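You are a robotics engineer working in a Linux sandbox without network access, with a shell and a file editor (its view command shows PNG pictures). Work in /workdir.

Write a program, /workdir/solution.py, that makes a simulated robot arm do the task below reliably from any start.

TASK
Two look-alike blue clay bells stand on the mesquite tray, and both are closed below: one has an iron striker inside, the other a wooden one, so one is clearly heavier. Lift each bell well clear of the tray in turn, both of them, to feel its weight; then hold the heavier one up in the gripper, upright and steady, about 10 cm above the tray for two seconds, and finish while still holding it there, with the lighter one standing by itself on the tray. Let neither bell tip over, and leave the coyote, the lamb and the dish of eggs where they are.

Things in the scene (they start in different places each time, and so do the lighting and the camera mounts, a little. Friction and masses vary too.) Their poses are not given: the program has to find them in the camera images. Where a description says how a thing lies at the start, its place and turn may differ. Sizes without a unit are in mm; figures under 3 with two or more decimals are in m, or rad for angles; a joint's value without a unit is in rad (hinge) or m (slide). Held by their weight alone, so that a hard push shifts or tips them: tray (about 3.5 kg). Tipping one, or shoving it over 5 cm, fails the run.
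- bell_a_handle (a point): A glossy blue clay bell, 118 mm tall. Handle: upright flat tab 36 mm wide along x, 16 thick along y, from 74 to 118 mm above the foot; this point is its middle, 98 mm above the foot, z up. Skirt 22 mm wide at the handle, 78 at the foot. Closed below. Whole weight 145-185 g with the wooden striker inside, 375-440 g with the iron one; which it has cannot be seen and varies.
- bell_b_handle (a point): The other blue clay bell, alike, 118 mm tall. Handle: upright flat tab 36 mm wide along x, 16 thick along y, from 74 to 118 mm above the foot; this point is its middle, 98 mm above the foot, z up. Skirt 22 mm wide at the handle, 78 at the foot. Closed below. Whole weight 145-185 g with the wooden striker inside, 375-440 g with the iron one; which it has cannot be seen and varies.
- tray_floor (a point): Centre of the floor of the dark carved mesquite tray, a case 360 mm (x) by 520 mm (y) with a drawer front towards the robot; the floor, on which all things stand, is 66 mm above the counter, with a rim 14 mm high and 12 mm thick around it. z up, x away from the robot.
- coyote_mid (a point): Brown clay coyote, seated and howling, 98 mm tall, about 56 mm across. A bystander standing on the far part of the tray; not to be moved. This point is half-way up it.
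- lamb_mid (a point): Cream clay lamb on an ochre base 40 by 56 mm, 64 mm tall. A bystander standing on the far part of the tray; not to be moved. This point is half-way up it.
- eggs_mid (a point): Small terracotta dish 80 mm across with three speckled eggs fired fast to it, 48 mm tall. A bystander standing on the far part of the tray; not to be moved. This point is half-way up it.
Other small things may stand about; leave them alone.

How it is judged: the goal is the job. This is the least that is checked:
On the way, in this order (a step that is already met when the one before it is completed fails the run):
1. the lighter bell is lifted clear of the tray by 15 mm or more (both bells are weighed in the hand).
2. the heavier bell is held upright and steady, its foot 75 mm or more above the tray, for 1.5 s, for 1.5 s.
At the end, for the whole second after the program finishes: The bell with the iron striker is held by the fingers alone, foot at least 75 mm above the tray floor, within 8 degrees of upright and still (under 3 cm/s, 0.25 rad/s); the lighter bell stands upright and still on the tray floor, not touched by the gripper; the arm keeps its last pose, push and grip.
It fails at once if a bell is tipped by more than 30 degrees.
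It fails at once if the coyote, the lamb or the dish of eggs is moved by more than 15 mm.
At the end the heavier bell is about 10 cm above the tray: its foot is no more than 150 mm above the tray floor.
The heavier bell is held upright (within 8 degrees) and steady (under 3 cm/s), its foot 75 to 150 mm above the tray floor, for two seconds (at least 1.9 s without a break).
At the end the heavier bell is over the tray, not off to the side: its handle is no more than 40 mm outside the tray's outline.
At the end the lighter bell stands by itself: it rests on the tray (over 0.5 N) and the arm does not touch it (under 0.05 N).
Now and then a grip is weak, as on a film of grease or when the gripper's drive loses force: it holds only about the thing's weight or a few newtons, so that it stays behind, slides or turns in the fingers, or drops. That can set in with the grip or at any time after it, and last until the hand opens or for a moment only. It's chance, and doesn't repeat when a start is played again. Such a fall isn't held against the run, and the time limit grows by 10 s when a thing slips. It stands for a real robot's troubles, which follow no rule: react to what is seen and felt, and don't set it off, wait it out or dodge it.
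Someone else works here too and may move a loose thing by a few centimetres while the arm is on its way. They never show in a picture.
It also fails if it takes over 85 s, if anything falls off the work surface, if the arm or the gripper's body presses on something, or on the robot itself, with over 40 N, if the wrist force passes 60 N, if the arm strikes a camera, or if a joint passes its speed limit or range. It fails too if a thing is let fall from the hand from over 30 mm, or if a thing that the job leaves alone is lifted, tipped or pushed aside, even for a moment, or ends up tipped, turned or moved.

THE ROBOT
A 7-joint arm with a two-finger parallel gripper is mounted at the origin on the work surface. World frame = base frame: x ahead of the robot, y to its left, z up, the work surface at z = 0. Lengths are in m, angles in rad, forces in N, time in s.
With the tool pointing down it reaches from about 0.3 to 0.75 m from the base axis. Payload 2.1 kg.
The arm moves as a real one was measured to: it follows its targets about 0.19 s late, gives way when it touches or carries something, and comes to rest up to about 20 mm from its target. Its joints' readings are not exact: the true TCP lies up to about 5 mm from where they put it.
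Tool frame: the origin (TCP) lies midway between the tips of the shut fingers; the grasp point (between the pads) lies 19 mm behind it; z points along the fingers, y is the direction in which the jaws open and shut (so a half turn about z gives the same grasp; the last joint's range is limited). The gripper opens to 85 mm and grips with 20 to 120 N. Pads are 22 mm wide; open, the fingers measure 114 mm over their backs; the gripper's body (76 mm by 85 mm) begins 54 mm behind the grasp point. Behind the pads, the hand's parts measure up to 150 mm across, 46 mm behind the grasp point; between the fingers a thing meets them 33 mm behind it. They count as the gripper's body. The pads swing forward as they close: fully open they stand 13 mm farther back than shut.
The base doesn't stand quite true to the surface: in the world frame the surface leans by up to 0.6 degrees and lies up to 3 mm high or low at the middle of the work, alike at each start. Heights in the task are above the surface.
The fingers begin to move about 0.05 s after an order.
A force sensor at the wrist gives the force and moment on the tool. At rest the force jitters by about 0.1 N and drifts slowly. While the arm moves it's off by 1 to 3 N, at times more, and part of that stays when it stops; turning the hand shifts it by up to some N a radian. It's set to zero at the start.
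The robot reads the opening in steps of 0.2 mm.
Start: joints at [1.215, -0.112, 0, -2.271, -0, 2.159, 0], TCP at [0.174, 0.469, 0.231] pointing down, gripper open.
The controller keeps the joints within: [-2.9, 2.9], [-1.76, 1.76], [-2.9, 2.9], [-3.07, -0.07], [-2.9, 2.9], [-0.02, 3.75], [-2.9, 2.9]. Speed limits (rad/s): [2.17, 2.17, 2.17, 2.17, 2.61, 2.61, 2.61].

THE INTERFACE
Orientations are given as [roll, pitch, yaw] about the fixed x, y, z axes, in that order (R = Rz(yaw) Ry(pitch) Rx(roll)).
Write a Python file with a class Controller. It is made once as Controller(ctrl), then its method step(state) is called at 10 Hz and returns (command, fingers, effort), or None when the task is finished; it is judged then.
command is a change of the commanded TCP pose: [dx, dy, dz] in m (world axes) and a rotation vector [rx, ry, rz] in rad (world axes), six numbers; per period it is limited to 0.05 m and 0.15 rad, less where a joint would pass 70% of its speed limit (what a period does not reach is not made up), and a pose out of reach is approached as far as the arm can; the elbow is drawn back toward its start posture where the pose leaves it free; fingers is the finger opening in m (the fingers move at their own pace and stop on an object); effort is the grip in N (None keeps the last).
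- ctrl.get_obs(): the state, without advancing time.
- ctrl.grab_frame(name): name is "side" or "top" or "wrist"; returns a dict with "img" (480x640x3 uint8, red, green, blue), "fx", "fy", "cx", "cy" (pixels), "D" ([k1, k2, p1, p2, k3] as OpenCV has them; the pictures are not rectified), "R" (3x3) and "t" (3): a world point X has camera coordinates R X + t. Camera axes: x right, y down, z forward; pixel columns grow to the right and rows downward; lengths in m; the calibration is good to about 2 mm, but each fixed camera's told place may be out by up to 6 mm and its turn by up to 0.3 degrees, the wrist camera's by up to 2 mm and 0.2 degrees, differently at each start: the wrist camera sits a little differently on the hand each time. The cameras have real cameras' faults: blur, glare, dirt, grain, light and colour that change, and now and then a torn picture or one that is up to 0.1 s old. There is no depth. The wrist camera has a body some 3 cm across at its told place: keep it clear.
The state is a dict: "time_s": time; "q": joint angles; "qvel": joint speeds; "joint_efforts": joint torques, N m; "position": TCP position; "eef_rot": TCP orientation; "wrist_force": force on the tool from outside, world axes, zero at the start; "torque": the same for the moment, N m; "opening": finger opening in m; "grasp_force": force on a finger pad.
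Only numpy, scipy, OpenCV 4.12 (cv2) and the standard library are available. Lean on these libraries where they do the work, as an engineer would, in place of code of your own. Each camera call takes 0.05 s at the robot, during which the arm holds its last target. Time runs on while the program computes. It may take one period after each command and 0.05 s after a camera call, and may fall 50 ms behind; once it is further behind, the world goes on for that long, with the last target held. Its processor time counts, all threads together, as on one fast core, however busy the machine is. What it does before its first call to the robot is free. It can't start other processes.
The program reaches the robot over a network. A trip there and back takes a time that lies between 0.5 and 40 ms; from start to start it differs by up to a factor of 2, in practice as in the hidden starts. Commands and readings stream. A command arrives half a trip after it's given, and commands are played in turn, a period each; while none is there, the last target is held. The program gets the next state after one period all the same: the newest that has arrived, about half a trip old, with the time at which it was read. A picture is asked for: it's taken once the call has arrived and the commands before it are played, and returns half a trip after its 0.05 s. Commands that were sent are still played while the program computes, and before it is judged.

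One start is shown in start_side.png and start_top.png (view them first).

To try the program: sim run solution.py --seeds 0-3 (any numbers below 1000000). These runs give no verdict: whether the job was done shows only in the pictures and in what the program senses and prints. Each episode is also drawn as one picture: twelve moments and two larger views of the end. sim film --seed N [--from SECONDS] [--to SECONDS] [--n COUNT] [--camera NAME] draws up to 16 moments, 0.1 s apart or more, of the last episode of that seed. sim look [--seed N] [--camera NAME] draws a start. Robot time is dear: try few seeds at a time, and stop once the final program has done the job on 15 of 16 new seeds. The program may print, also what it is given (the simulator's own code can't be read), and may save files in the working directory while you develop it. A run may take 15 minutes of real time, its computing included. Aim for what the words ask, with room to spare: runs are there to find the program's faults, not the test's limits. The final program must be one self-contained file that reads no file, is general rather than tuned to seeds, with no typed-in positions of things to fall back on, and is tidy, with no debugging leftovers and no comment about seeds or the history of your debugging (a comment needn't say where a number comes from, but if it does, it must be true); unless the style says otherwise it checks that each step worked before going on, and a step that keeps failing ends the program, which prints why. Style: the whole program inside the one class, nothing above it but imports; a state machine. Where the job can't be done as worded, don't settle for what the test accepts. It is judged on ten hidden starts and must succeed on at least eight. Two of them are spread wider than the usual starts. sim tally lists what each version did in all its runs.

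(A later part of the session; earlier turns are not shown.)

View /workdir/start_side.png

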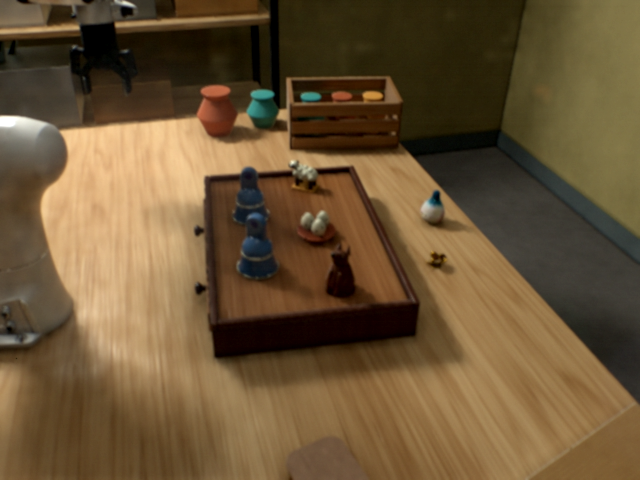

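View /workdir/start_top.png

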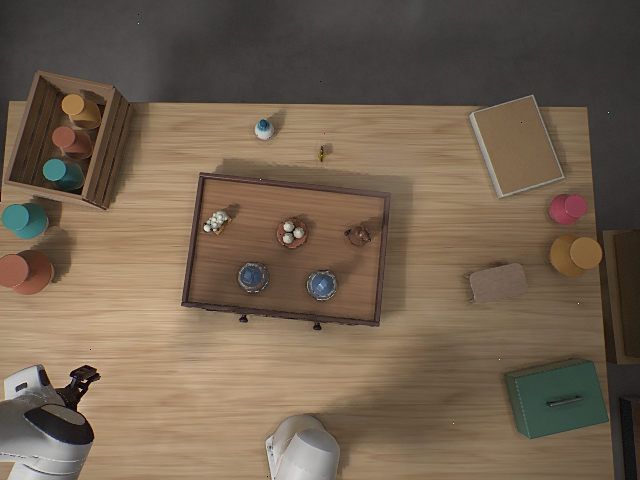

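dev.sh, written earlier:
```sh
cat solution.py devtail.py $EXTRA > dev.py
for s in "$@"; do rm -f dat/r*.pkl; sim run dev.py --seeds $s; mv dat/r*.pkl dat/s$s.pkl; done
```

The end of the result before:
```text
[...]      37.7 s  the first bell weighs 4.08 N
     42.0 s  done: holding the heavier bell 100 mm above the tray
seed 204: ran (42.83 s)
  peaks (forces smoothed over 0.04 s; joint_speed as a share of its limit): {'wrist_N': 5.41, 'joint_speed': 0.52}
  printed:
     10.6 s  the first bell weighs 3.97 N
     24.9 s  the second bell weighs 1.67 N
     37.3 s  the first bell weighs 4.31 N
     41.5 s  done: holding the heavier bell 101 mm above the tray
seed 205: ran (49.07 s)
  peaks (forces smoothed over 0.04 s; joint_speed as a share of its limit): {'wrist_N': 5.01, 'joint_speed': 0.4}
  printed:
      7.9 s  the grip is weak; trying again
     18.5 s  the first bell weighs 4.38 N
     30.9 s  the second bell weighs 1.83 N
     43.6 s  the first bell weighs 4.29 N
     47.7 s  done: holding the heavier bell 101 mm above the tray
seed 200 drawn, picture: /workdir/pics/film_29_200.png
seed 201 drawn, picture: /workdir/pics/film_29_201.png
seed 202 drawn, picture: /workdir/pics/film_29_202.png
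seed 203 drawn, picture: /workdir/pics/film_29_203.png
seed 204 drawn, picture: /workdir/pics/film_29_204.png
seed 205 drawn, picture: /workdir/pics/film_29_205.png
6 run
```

```bash
cd /workdir; sim run solution.py --seeds 206-215
```

View /workdir/pics/film_29_205.png

```text
seed 206: ran (31.97 s, 0.05 s of it while the program computed)
  peaks (forces smoothed over 0.04 s; joint_speed as a share of its limit): {'wrist_N': 4.42, 'joint_speed': 0.3}
  printed:
     11.4 s  the first bell weighs 1.43 N
     26.5 s  the second bell weighs 4.00 N
     30.6 s  done: holding the heavier bell 101 mm above the tray
seed 207: ran (35.81 s, 0.05 s of it while the program computed)
  peaks (forces smoothed over 0.04 s; joint_speed as a share of its limit): {'wrist_N': 4.73, 'joint_speed': 0.35}
  printed:
      7.1 s  the grip is weak; trying again
     17.1 s  the first bell weighs 1.89 N
     30.1 s  the second bell weighs 4.27 N
     34.5 s  done: holding the heavier bell 101 mm above the tray
seed 208: ran (33.16 s)
  peaks (forces smoothed over 0.04 s; joint_speed as a share of its limit): {'wrist_N': 4.71, 'joint_speed': 0.31}
  printed:
     11.6 s  the first bell weighs 1.70 N
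     27.6 s  the second bell weighs 4.31 N
     31.8 s  done: holding the heavier bell 101 mm above the tray
seed 209: ran (44.09 s)
  peaks (forces smoothed over 0.04 s; joint_speed as a share of its limit): {'wrist_N': 5.28, 'joint_speed': 0.46}
  printed:
     10.9 s  the first bell weighs 3.92 N
     24.6 s  the second bell weighs 1.63 N
     38.4 s  the first bell weighs 4.14 N
     42.7 s  done: holding the heavier bell 101 mm above the tray
seed 210: ran (48.3 s)
  peaks (forces smoothed over 0.04 s; joint_speed as a share of its limit): {'wrist_N': 5.77, 'joint_speed': 0.43}
  printed:
     10.9 s  the first bell weighs 3.93 N
     28.6 s  the second bell weighs 1.32 N
     42.6 s  the first bell weighs 4.11 N
     46.9 s  done: holding the heavier bell 101 mm above the tray
seed 211: ran (30.08 s)
  peaks (forces smoothed over 0.04 s; joint_speed as a share of its limit): {'wrist_N': 4.7, 'joint_speed': 0.27}
  printed:
     10.8 s  the first bell weighs 1.62 N
     24.4 s  the second bell weighs 4.54 N
     28.7 s  done: holding the heavier bell 101 mm above the tray
seed 212: ran (39.37 s)
  peaks (forces smoothed over 0.04 s; joint_speed as a share of its limit): {'wrist_N': 4.39, 'joint_speed': 0.3}
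  printed:
     11.9 s  the first bell weighs 1.82 N
     22.6 s  the grip is weak or the bell slipped in it; trying again
     33.7 s  the second bell weighs 4.19 N
     38.0 s  done: holding the heavier bell 101 mm above the tray
seed 213: ran (32.82 s)
  peaks (forces smoothed over 0.04 s; joint_speed as a share of its limit): {'wrist_N': 4.57, 'joint_speed': 0.48}
  printed:
     11.3 s  the first bell weighs 1.72 N
     27.1 s  the second bell weighs 3.96 N
     31.4 s  done: holding the heavier bell 100 mm above the tray
seed 214: ran (31.89 s)
  peaks (forces smoothed over 0.04 s; joint_speed as a share of its limit): {'wrist_N': 4.46, 'joint_speed': 0.5}
  printed:
     11.3 s  the first bell weighs 1.72 N
     26.2 s  the second bell weighs 4.15 N
     30.5 s  done: holding the heavier bell 101 mm above the tray
seed 215: ran (30.54 s)
  peaks (forces smoothed over 0.04 s; joint_speed as a share of its limit): {'wrist_N': 4.53, 'joint_speed': 0.26}
  printed:
     10.3 s  the first bell weighs 1.68 N
     24.9 s  the second bell weighs 4.25 N
     29.2 s  done: holding the heavier bell 101 mm above the tray
seed 206 drawn, picture: /workdir/pics/film_39_206.png
seed 207 drawn, picture: /workdir/pics/film_39_207.png
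seed 208 drawn, picture: /workdir/pics/film_39_208.png
seed 209 drawn, picture: /workdir/pics/film_39_209.png
seed 210 drawn, picture: /workdir/pics/film_39_210.png
seed 211 drawn, picture: /workdir/pics/film_39_211.png
seed 212 drawn, picture: /workdir/pics/film_39_212.png
seed 213 drawn, picture: /workdir/pics/film_39_213.png
seed 214 drawn, picture: /workdir/pics/film_39_214.png
seed 215 drawn, picture: /workdir/pics/film_39_215.png
10 run
```

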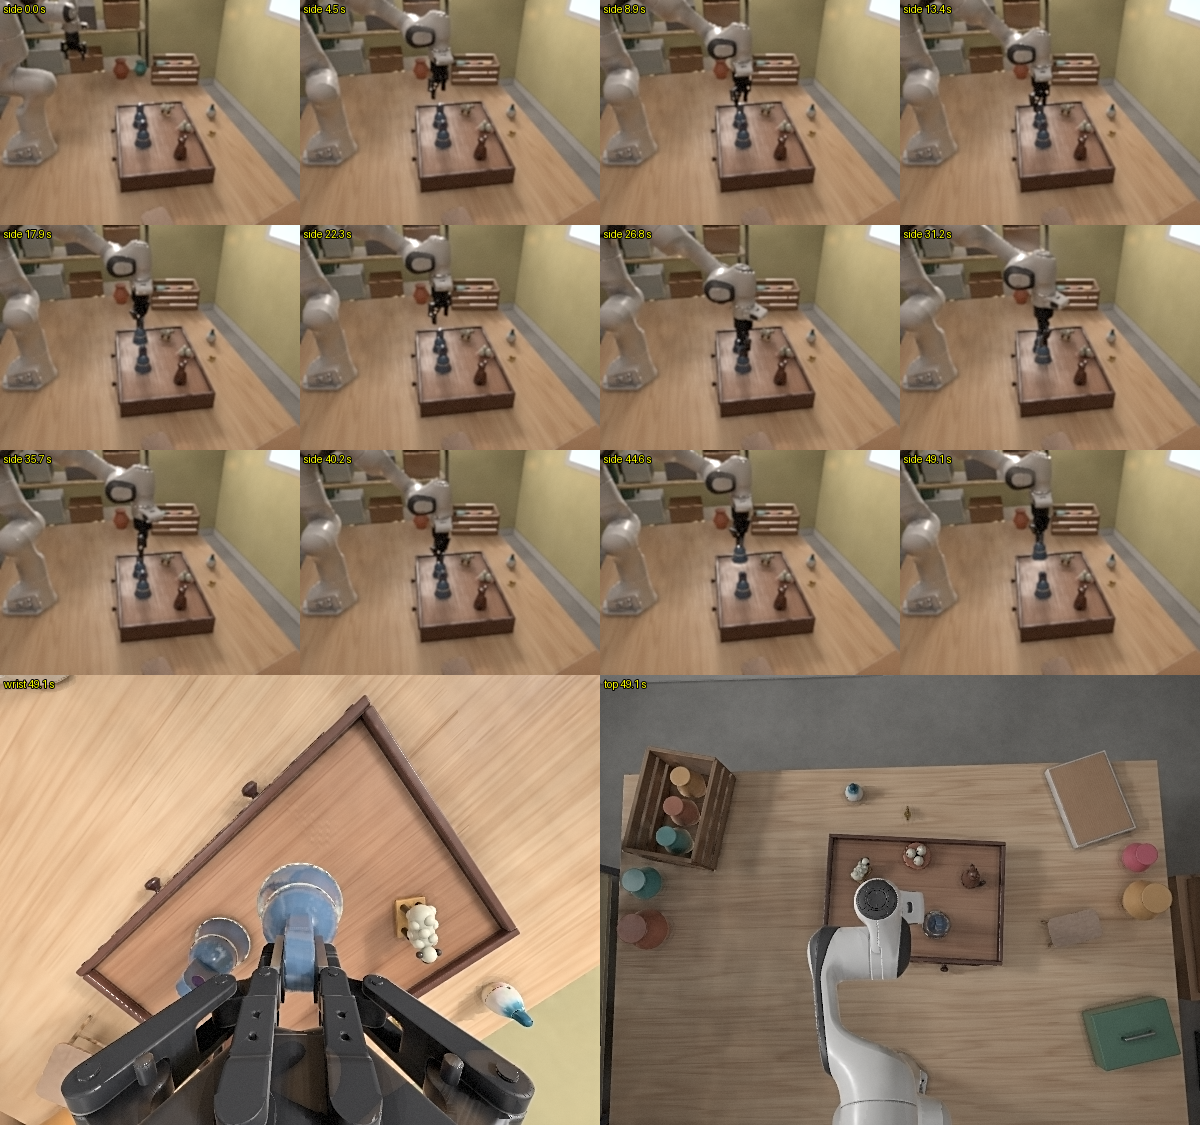

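```bash
cd /workdir; python3 - <<'E'
import cv2,glob,numpy as np
T=[]
for s in range(200,216):
    im=cv2.imread(glob.glob(f'pics/film_*_{s}.png')[0])
    c=lambda x,y: cv2.resize(im[y+20:y+205,x+85:x+245],(277,320),interpolation=cv2.INTER_CUBIC)
    t=np.hstack([c(0,0),c(900,450),cv2.resize(im[675:,:600],(427,320))]); cv2.putText(t,str(s),(5,25),0,.8,(0,255,255),2); T.append(t)
for k in (0,1): cv2.imwrite(f'e{k}.png',np.vstack([np.hstack(T[i:i+2]) for i in range(8*k,8*k+8,2)]))
E
sim film --seed 212 --from 21.5 --to 26 --n 12 --camera wrist; sim tally
```

View /workdir/e0.png

View /workdir/e1.png

```text
picture: /workdir/pics/part_1_212.png
version 1, probe.py: 2 runs, on seeds 1-2; peak wrist force 1 N, highest fall 0 mm, largest shift of a thing to be left alone 0 mm
version 2, probe.py: 5 runs, on seeds 0,3,5-6,12; peak wrist force 1 N, highest fall 0 mm, largest shift of a thing to be left alone 1 mm
version 3, dev.py: 2 runs, on seeds 0-1; peak wrist force 5 N, highest fall 1 mm, largest shift of a thing to be left alone 48 mm
version 4, dev.py: 2 runs, on seeds 1,11; peak wrist force 5 N, highest fall 1 mm, largest shift of a thing to be left alone 8 mm
version 5, dev.py: 5 runs, on seeds 5,12,22,38-39; peak wrist force 9 N, highest fall 1 mm, largest shift of a thing to be left alone 5 mm
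version 6, dev.py: 1 runs, on seeds 12; peak wrist force 5 N, highest fall 74 mm, largest shift of a thing to be left alone 2 mm
version 7, dev.py: 6 runs, on seeds 22,100-104; peak wrist force 19 N, highest fall 1 mm, largest shift of a thing to be left alone 3 mm
version 8, solution.py as it stands: 16 runs, on seeds 200-215; peak wrist force 6 N, highest fall 0 mm, largest shift of a thing to be left alone 7 mm
```

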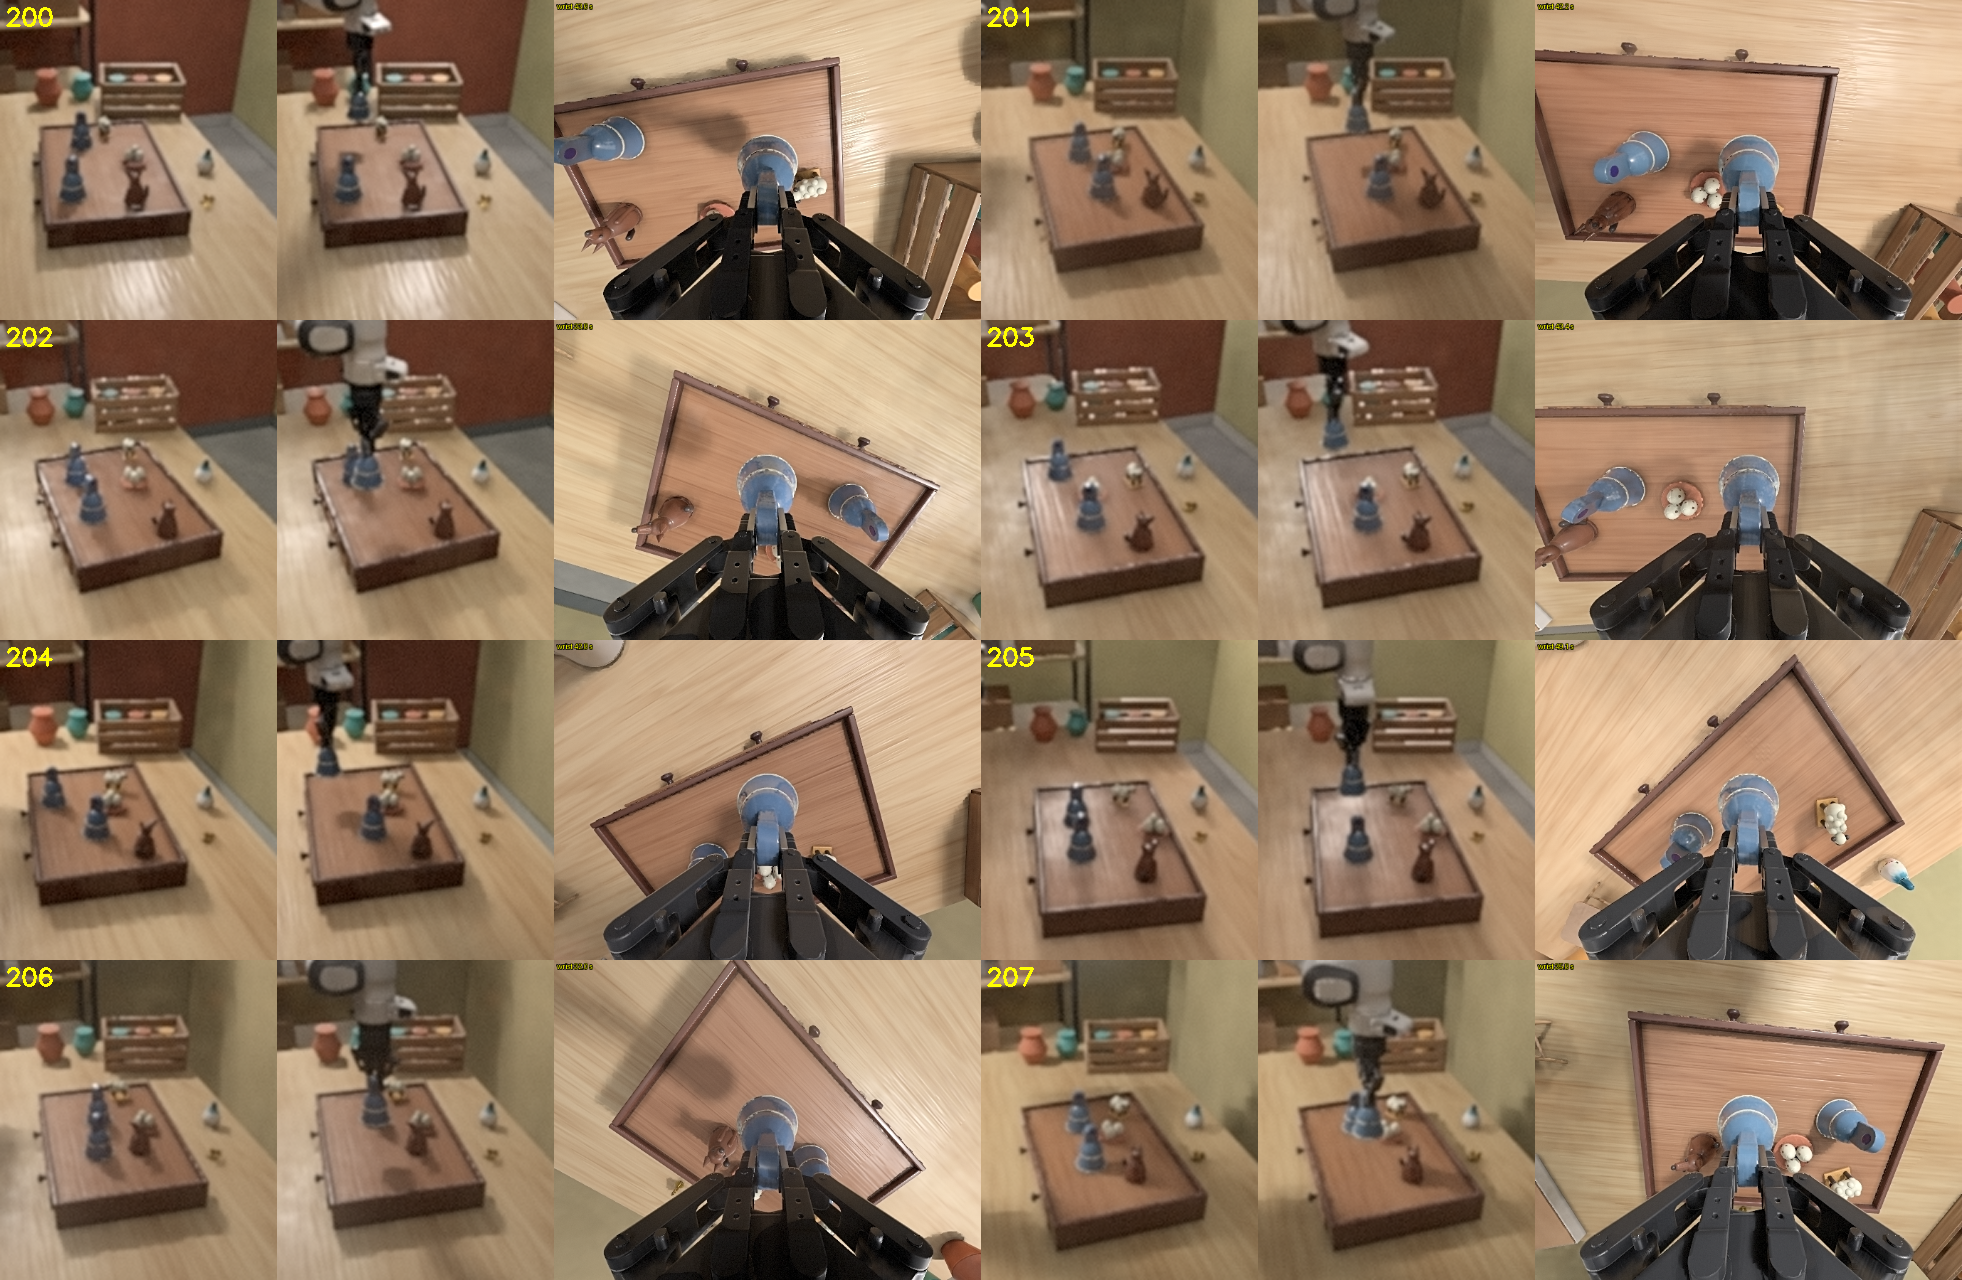

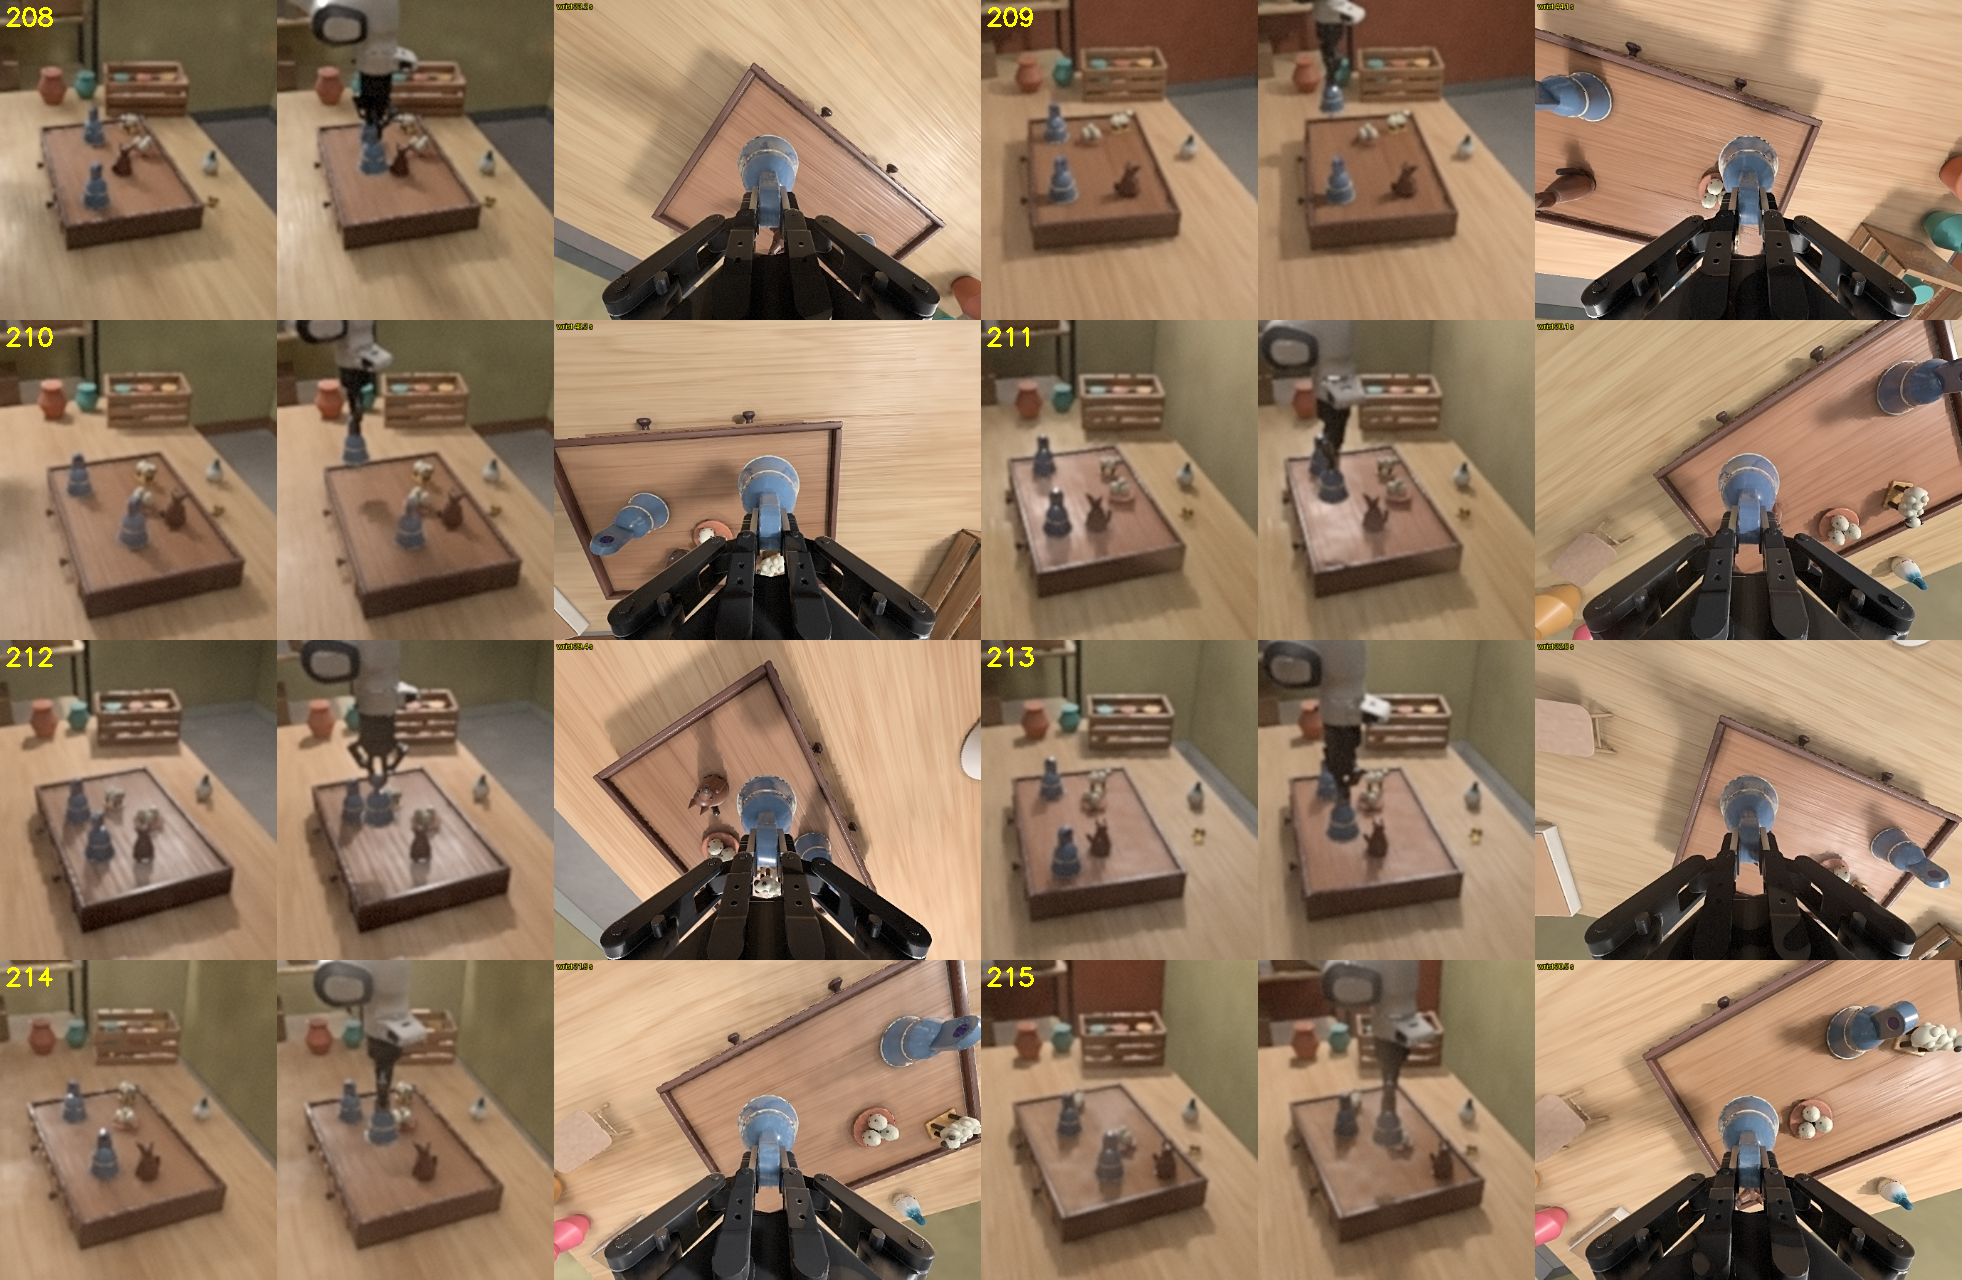

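View /workdir/pics/part_1_212.png

```bash
cd /workdir; sed -n '396,$p' solution.py; grep -nE "seed|pickle|open\(" solution.py; mkdir -p dev && mv probe.py dev.py dev.sh devtail.py inj.py bench.py vis.py mont.py t?.py tr.py v*.py m.png m1.png e?.png dat tops dev/; rm -rf __pycache__; ls
```

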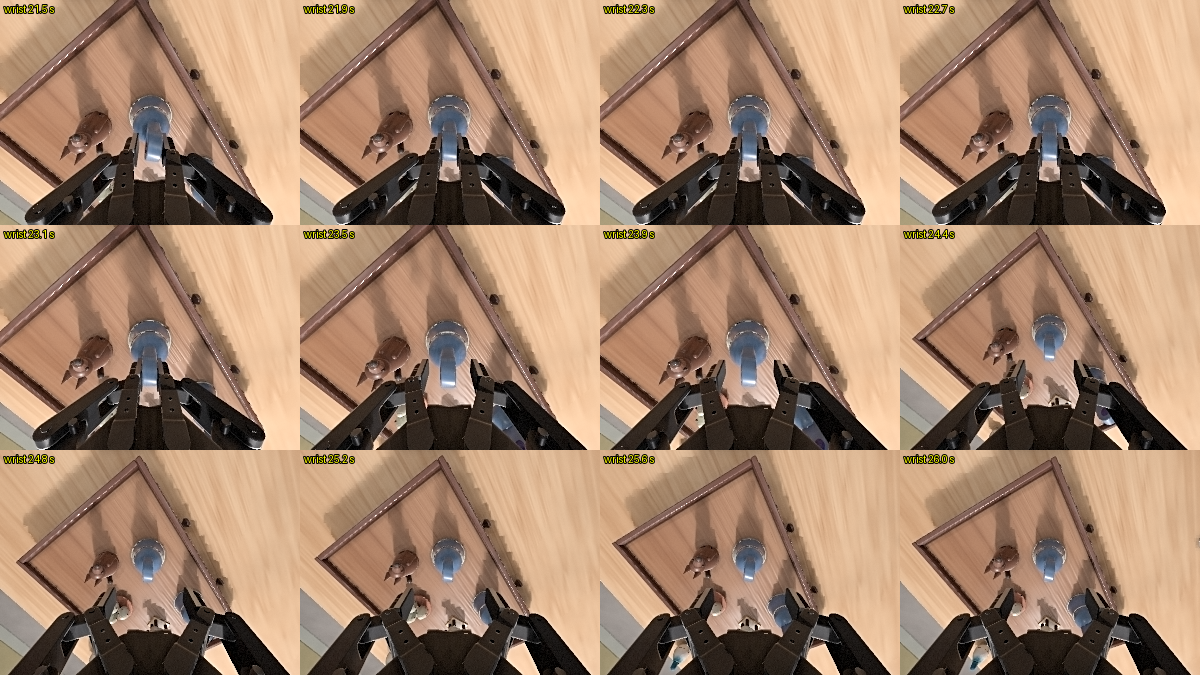

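```text
        """Close in on the target and come to rest; False if `stop` ended it."""
        for period in range(18):
            if stop():
                self.target[2] = self.obs["position"][2]
                return False
            before = np.array(self.obs["position"])
            yield self.command()
            if period < self.LAG_PERIODS - 1:
                continue
            error = self.correct(0.3)
            if (np.linalg.norm(error[:3]) < tolerance and np.linalg.norm(error[3:]) < 0.015
                    and np.linalg.norm(self.obs["position"] - before) < 0.001):
                break
        return True

    def rise(self):
        height = max(self.FLOOR + self.HOVER, self.target[2])
        yield from self.move(np.r_[self.target[:2], height, self.target[3]], speed=0.1)
        yield from self.wait(0.2)

    def lift(self, height):
        """Raise the held bell to `height` above where it stood; False if the grip fails."""
        goal = self.grasp.place + [0, 0, height + self.grasp.sag, 0]
        return ((yield from self.move(goal, speed=0.07, stop=self.slipping))
                and (yield from self.settle(tolerance=0.005, stop=self.slipping)))

    # ------------------------------------------------------------------ vision

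    def picture(self, name):
        frame = dict(self.ctrl.grab_frame(name))
        if np.any(frame["D"]):
            matrix = np.array([[frame["fx"], 0, frame["cx"]], [0, frame["fy"], frame["cy"]], [0, 0, 1]])
            frame["img"] = cv2.undistort(frame["img"], matrix, np.asarray(frame["D"], float))
        return frame

    @staticmethod
    def project(frame, points):
        seen = points @ frame["R"].T + frame["t"]
        return seen[..., :2] / seen[..., 2:] * [frame["fx"], frame["fy"]] + [frame["cx"], frame["cy"]]

    @staticmethod
    def unproject(frame, pixel, height):
        eye = -frame["R"].T @ frame["t"]
        ray = np.r_[(pixel - [frame["cx"], frame["cy"]]) / [frame["fx"], frame["fy"]], 1] @ frame["R"]
        return eye + ray * (height - eye[2]) / ray[2]

    def line_of_sight(self, frame, pose):
        ray = pose[:3] + self.WAIST + frame["R"].T @ frame["t"]
        return ray / np.linalg.norm(ray)

    def find_bells(self):
        """The two most bell-like blue discs on a brown ground within the arm's reach."""
        frames = [self.picture("top") for _ in range(3)]
        cell = 0.003
        grid = np.stack(np.meshgrid(np.arange(0.25, 0.78, cell), np.arange(-0.48, 0.48, cell),
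                                    [self.FLOOR + 0.03], indexing="ij"), -1)[:, :, 0]
        pixels = self.project(frames[0], grid).astype(np.float32)
        plan = np.median([cv2.remap(frame["img"], pixels, None, cv2.INTER_LINEAR) for frame in frames], axis=0)
        red, _, blue = cv2.split(cv2.GaussianBlur(plan.astype(np.float32), (0, 0), 1))
        blueness = (blue - red) / (blue + red + 10)
        radius = np.hypot(*np.mgrid[-18:19, -18:19]) * cell
        inside, around = (cv2.filter2D(blueness, -1, mask / mask.sum())
                          for mask in (radius < 0.034, (radius > 0.042) & (radius < 0.054)))
        score = np.minimum(inside, 0.1) - around + np.minimum(inside, 0)
        score[np.linalg.norm(grid[..., :2], axis=2) > 0.78] = -1
        for decoy in self.decoys:
            score[np.linalg.norm(grid[..., :2] - decoy[:2], axis=2) < 0.05] = -1
        found = []
        for _ in range(2):
            best = np.unravel_index(score.argmax(), score.shape)
            if score[best] > 0.02:
                found.append(SimpleNamespace(pose=np.r_[grid[best][:2], self.FLOOR, 0.0], weight=None,
                                             certain=score[best] > self.CLEARLY_BLUE))
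            apart = np.linalg.norm(grid - grid[best], axis=2)
            score[(apart < 0.07) | (apart > 0.55)] = -1
        return found

    def wrist_view(self):
        """A wrist picture with the edge cues that the outline is matched against.

        The cues are nearly independent of exposure: the direction from blue or black
        towards wood colour, the direction of edges in blue, and thin bright lines.
        """
        frame = self.picture("wrist")
        red, green, blue = cv2.split(cv2.GaussianBlur(cv2.LUT(frame["img"], self.gamma), (0, 0), 0.8))

        def direction(image, noise):
            dx, dy = (cv2.Sobel(image, cv2.CV_32F, *order, scale=1 / 8) for order in ((1, 0), (0, 1)))
            size = np.sqrt(dx * dx + dy * dy + noise * noise)
            return dx / size, dy / size

        bx, by = direction(blue, 0.02)
        edges = cv2.merge([*direction(red - blue, 0.03), bx * bx - by * by, 2 * bx * by])
        lines = cv2.morphologyEx(green, cv2.MORPH_TOPHAT, np.ones((5, 5), np.uint8))
        lines /= lines + 0.06
        lines -= cv2.GaussianBlur(lines, (0, 0), 4)
        for name, blur in (("fine", 0.7), ("coarse", 1.8)):
            frame[name] = [cv2.GaussianBlur(cue, (0, 0), blur) for cue in (edges, lines)]
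        return frame

    def outline(self, frame, pose, with_tab):
        """Pixels on the bell's visible edges, and the weight of each cue at them."""
        def hull(pixels):
            corners = cv2.convexHull(pixels.reshape(-1, 2).astype(np.float32))[:, 0]
            return np.vstack([corners, corners[:1]]).astype(float)

        def along(line):
            steps = np.diff(line, axis=0)
            lengths = np.hypot(*steps.T) + 1e-9
            run = np.r_[0, np.cumsum(lengths)]
            count = max(int(run[-1] / 2.5), 8)
            at = (np.arange(count) + 0.5) * run[-1] / count
            index = np.searchsorted(run, at) - 1
            tangent = steps[index] / lengths[index, None]
            return line[index] + tangent * (at - run[index])[:, None], tangent[:, ::-1] * [1, -1]

        def outside(pixels, polygon):
            normals = np.diff(polygon, axis=0)[:, ::-1] * [1, -1]
            return (pixels @ normals.T > (normals * polygon[:-1]).sum(1)).any(1)

        parts = []

        def add(pixels, cues, values):
            weights = np.zeros((len(pixels), 5))
            weights[:, cues] = values
            parts.append((pixels, weights))

        foot = pose[:3]
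        faces = self.project(frame, self.tab @ Rotation.from_euler("z", pose[3]).as_matrix().T + foot)
        tab, skirt = hull(faces), hull(self.project(frame, self.skirt + foot))
        pixels, normals = along(skirt)
        free = outside(pixels, tab)
        add(pixels[free], [0, 1], self.SKIRT_WEIGHT * normals[free])
        if with_tab:
            pixels, normals = along(tab)
            free = outside(pixels, skirt)
            add(pixels[free], [0, 1], normals[free])
            for face in faces:
                pixels, normals = along(face[1:-1])
                nx, ny = normals.T
                add(pixels, [2, 3], 0.5 * np.c_[nx * nx - ny * ny, 2 * nx * ny])
        radial = self.rings[:, :2] / np.linalg.norm(self.rings[:, :2], axis=1, keepdims=True)
        to_eye = -frame["R"].T @ frame["t"] - foot - self.rings
        pixels = self.project(frame, self.rings + foot)
        facing = (radial * to_eye[:, :2]).sum(1) + 0.25 * to_eye[:, 2] > 0
        add(pixels[facing & outside(pixels, tab)], [4], self.RING_WEIGHT)
        pixels, weights = (np.vstack(part) for part in zip(*parts))
        return pixels, weights / len(pixels)

    @staticmethod
    def match(cues, pixels, weights, shifts):
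        """The outline's score at each of the pixel shifts."""
        where = (shifts[:, None] + pixels).astype(np.float32)
        edges, lines = (cv2.remap(cue, where, None, cv2.INTER_LINEAR) for cue in cues)
        return np.einsum("spc,pc->s", edges, weights[:, :4]) + lines @ weights[:, 4]

    def best_of(self, frame, poses, stride, with_tab, bonus=0.0):
        """The best of `poses`, each also tried shifted by up to four strides of pixels."""
        axis = np.arange(-4, 5) * stride
        shifts = np.stack(np.meshgrid(axis, axis), -1).reshape(-1, 2)
        scores = np.array([self.match(frame["coarse"], *self.outline(frame, pose, with_tab), shifts)
                           for pose in poses])
        index = (scores.max(1) + bonus).argmax()
        middle = poses[index][:3] + self.WAIST
        middle = self.unproject(frame, self.project(frame, middle) + shifts[scores[index].argmax()], middle[2])
        return np.r_[middle - self.WAIST, poses[index][3]]

    def fit_standing(self, frame, guess):
        """Pose and score of a bell on the tray within 7 cm of `guess`: skirt first, then tab."""
        offsets = np.linspace(-0.06, 0.06, 7)
        places = [np.r_[guess[:2] + [dx, dy], self.FLOOR, guess[3]] for dx in offsets for dy in offsets]
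        pose = self.best_of(frame, places, 3, with_tab=False)
        turns = np.linspace(0, np.pi, 12, endpoint=False)
        # Where the tab is too dark to tell, the yaw it had before wins.
        pose = self.best_of(frame, [pose + [0, 0, 0, turn] for turn in turns], 1.5, with_tab=True,
                            bonus=0.015 * np.cos(2 * turns))
        return self.refine(frame, pose, with_tab=True)

    def fit_held(self, frame, guess):
        """Pose and score of the bell in the hand, whose tab the fingers hide."""
        return self.refine(frame, self.best_of(frame, [guess], 3, with_tab=False), with_tab=False)

    def refine(self, frame, pose, with_tab):
        """The locally best pose and its score; height, weakly seen, is drawn to its first value."""
        sight = self.line_of_sight(frame, pose)
        steps = np.array([[0.002, 0, 0, 0], [0, 0.002, 0, 0],
                          [*(0.004 * sight / sight[2]), 0], [0, 0, 0, 0.15]])[:4 if with_tab else 3]

        def cost(u):
            outline = self.outline(frame, pose + u @ steps, with_tab)
            return 0.006 * u[2] ** 2 - self.match(frame["fine"], *outline, np.zeros((1, 2)))[0]

        simplex = np.vstack([np.zeros(len(steps)), np.eye(len(steps))])
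        best = minimize(cost, simplex[0], method="Nelder-Mead",
                        options={"initial_simplex": simplex, "xatol": 0.05, "fatol": 0.002, "maxfev": 160})
        return pose + best.x @ steps, -best.fun

    def locate(self, bell):
        """Update a standing bell's pose from the wrist camera; False if it is not seen."""
        for _ in range(2):
            pose, fit = self.fit_standing(self.wrist_view(), bell.pose)
            expected = bell.certain and self.distance(pose, bell.pose) < 0.022
            if (fit > (self.FAIR_FIT if expected else self.GOOD_FIT) and abs(pose[2] - self.FLOOR) < 0.016
                    and self.distance(pose, self.other(bell).pose) > 0.06):
                bell.pose, bell.certain = pose, True
                return True
        return False
dev
pics
solution.py
start_side.png
start_top.png
mv: cannot stat 'tr.py': No such file or directory
mv: cannot stat 'vis.py': No such file or directory
```

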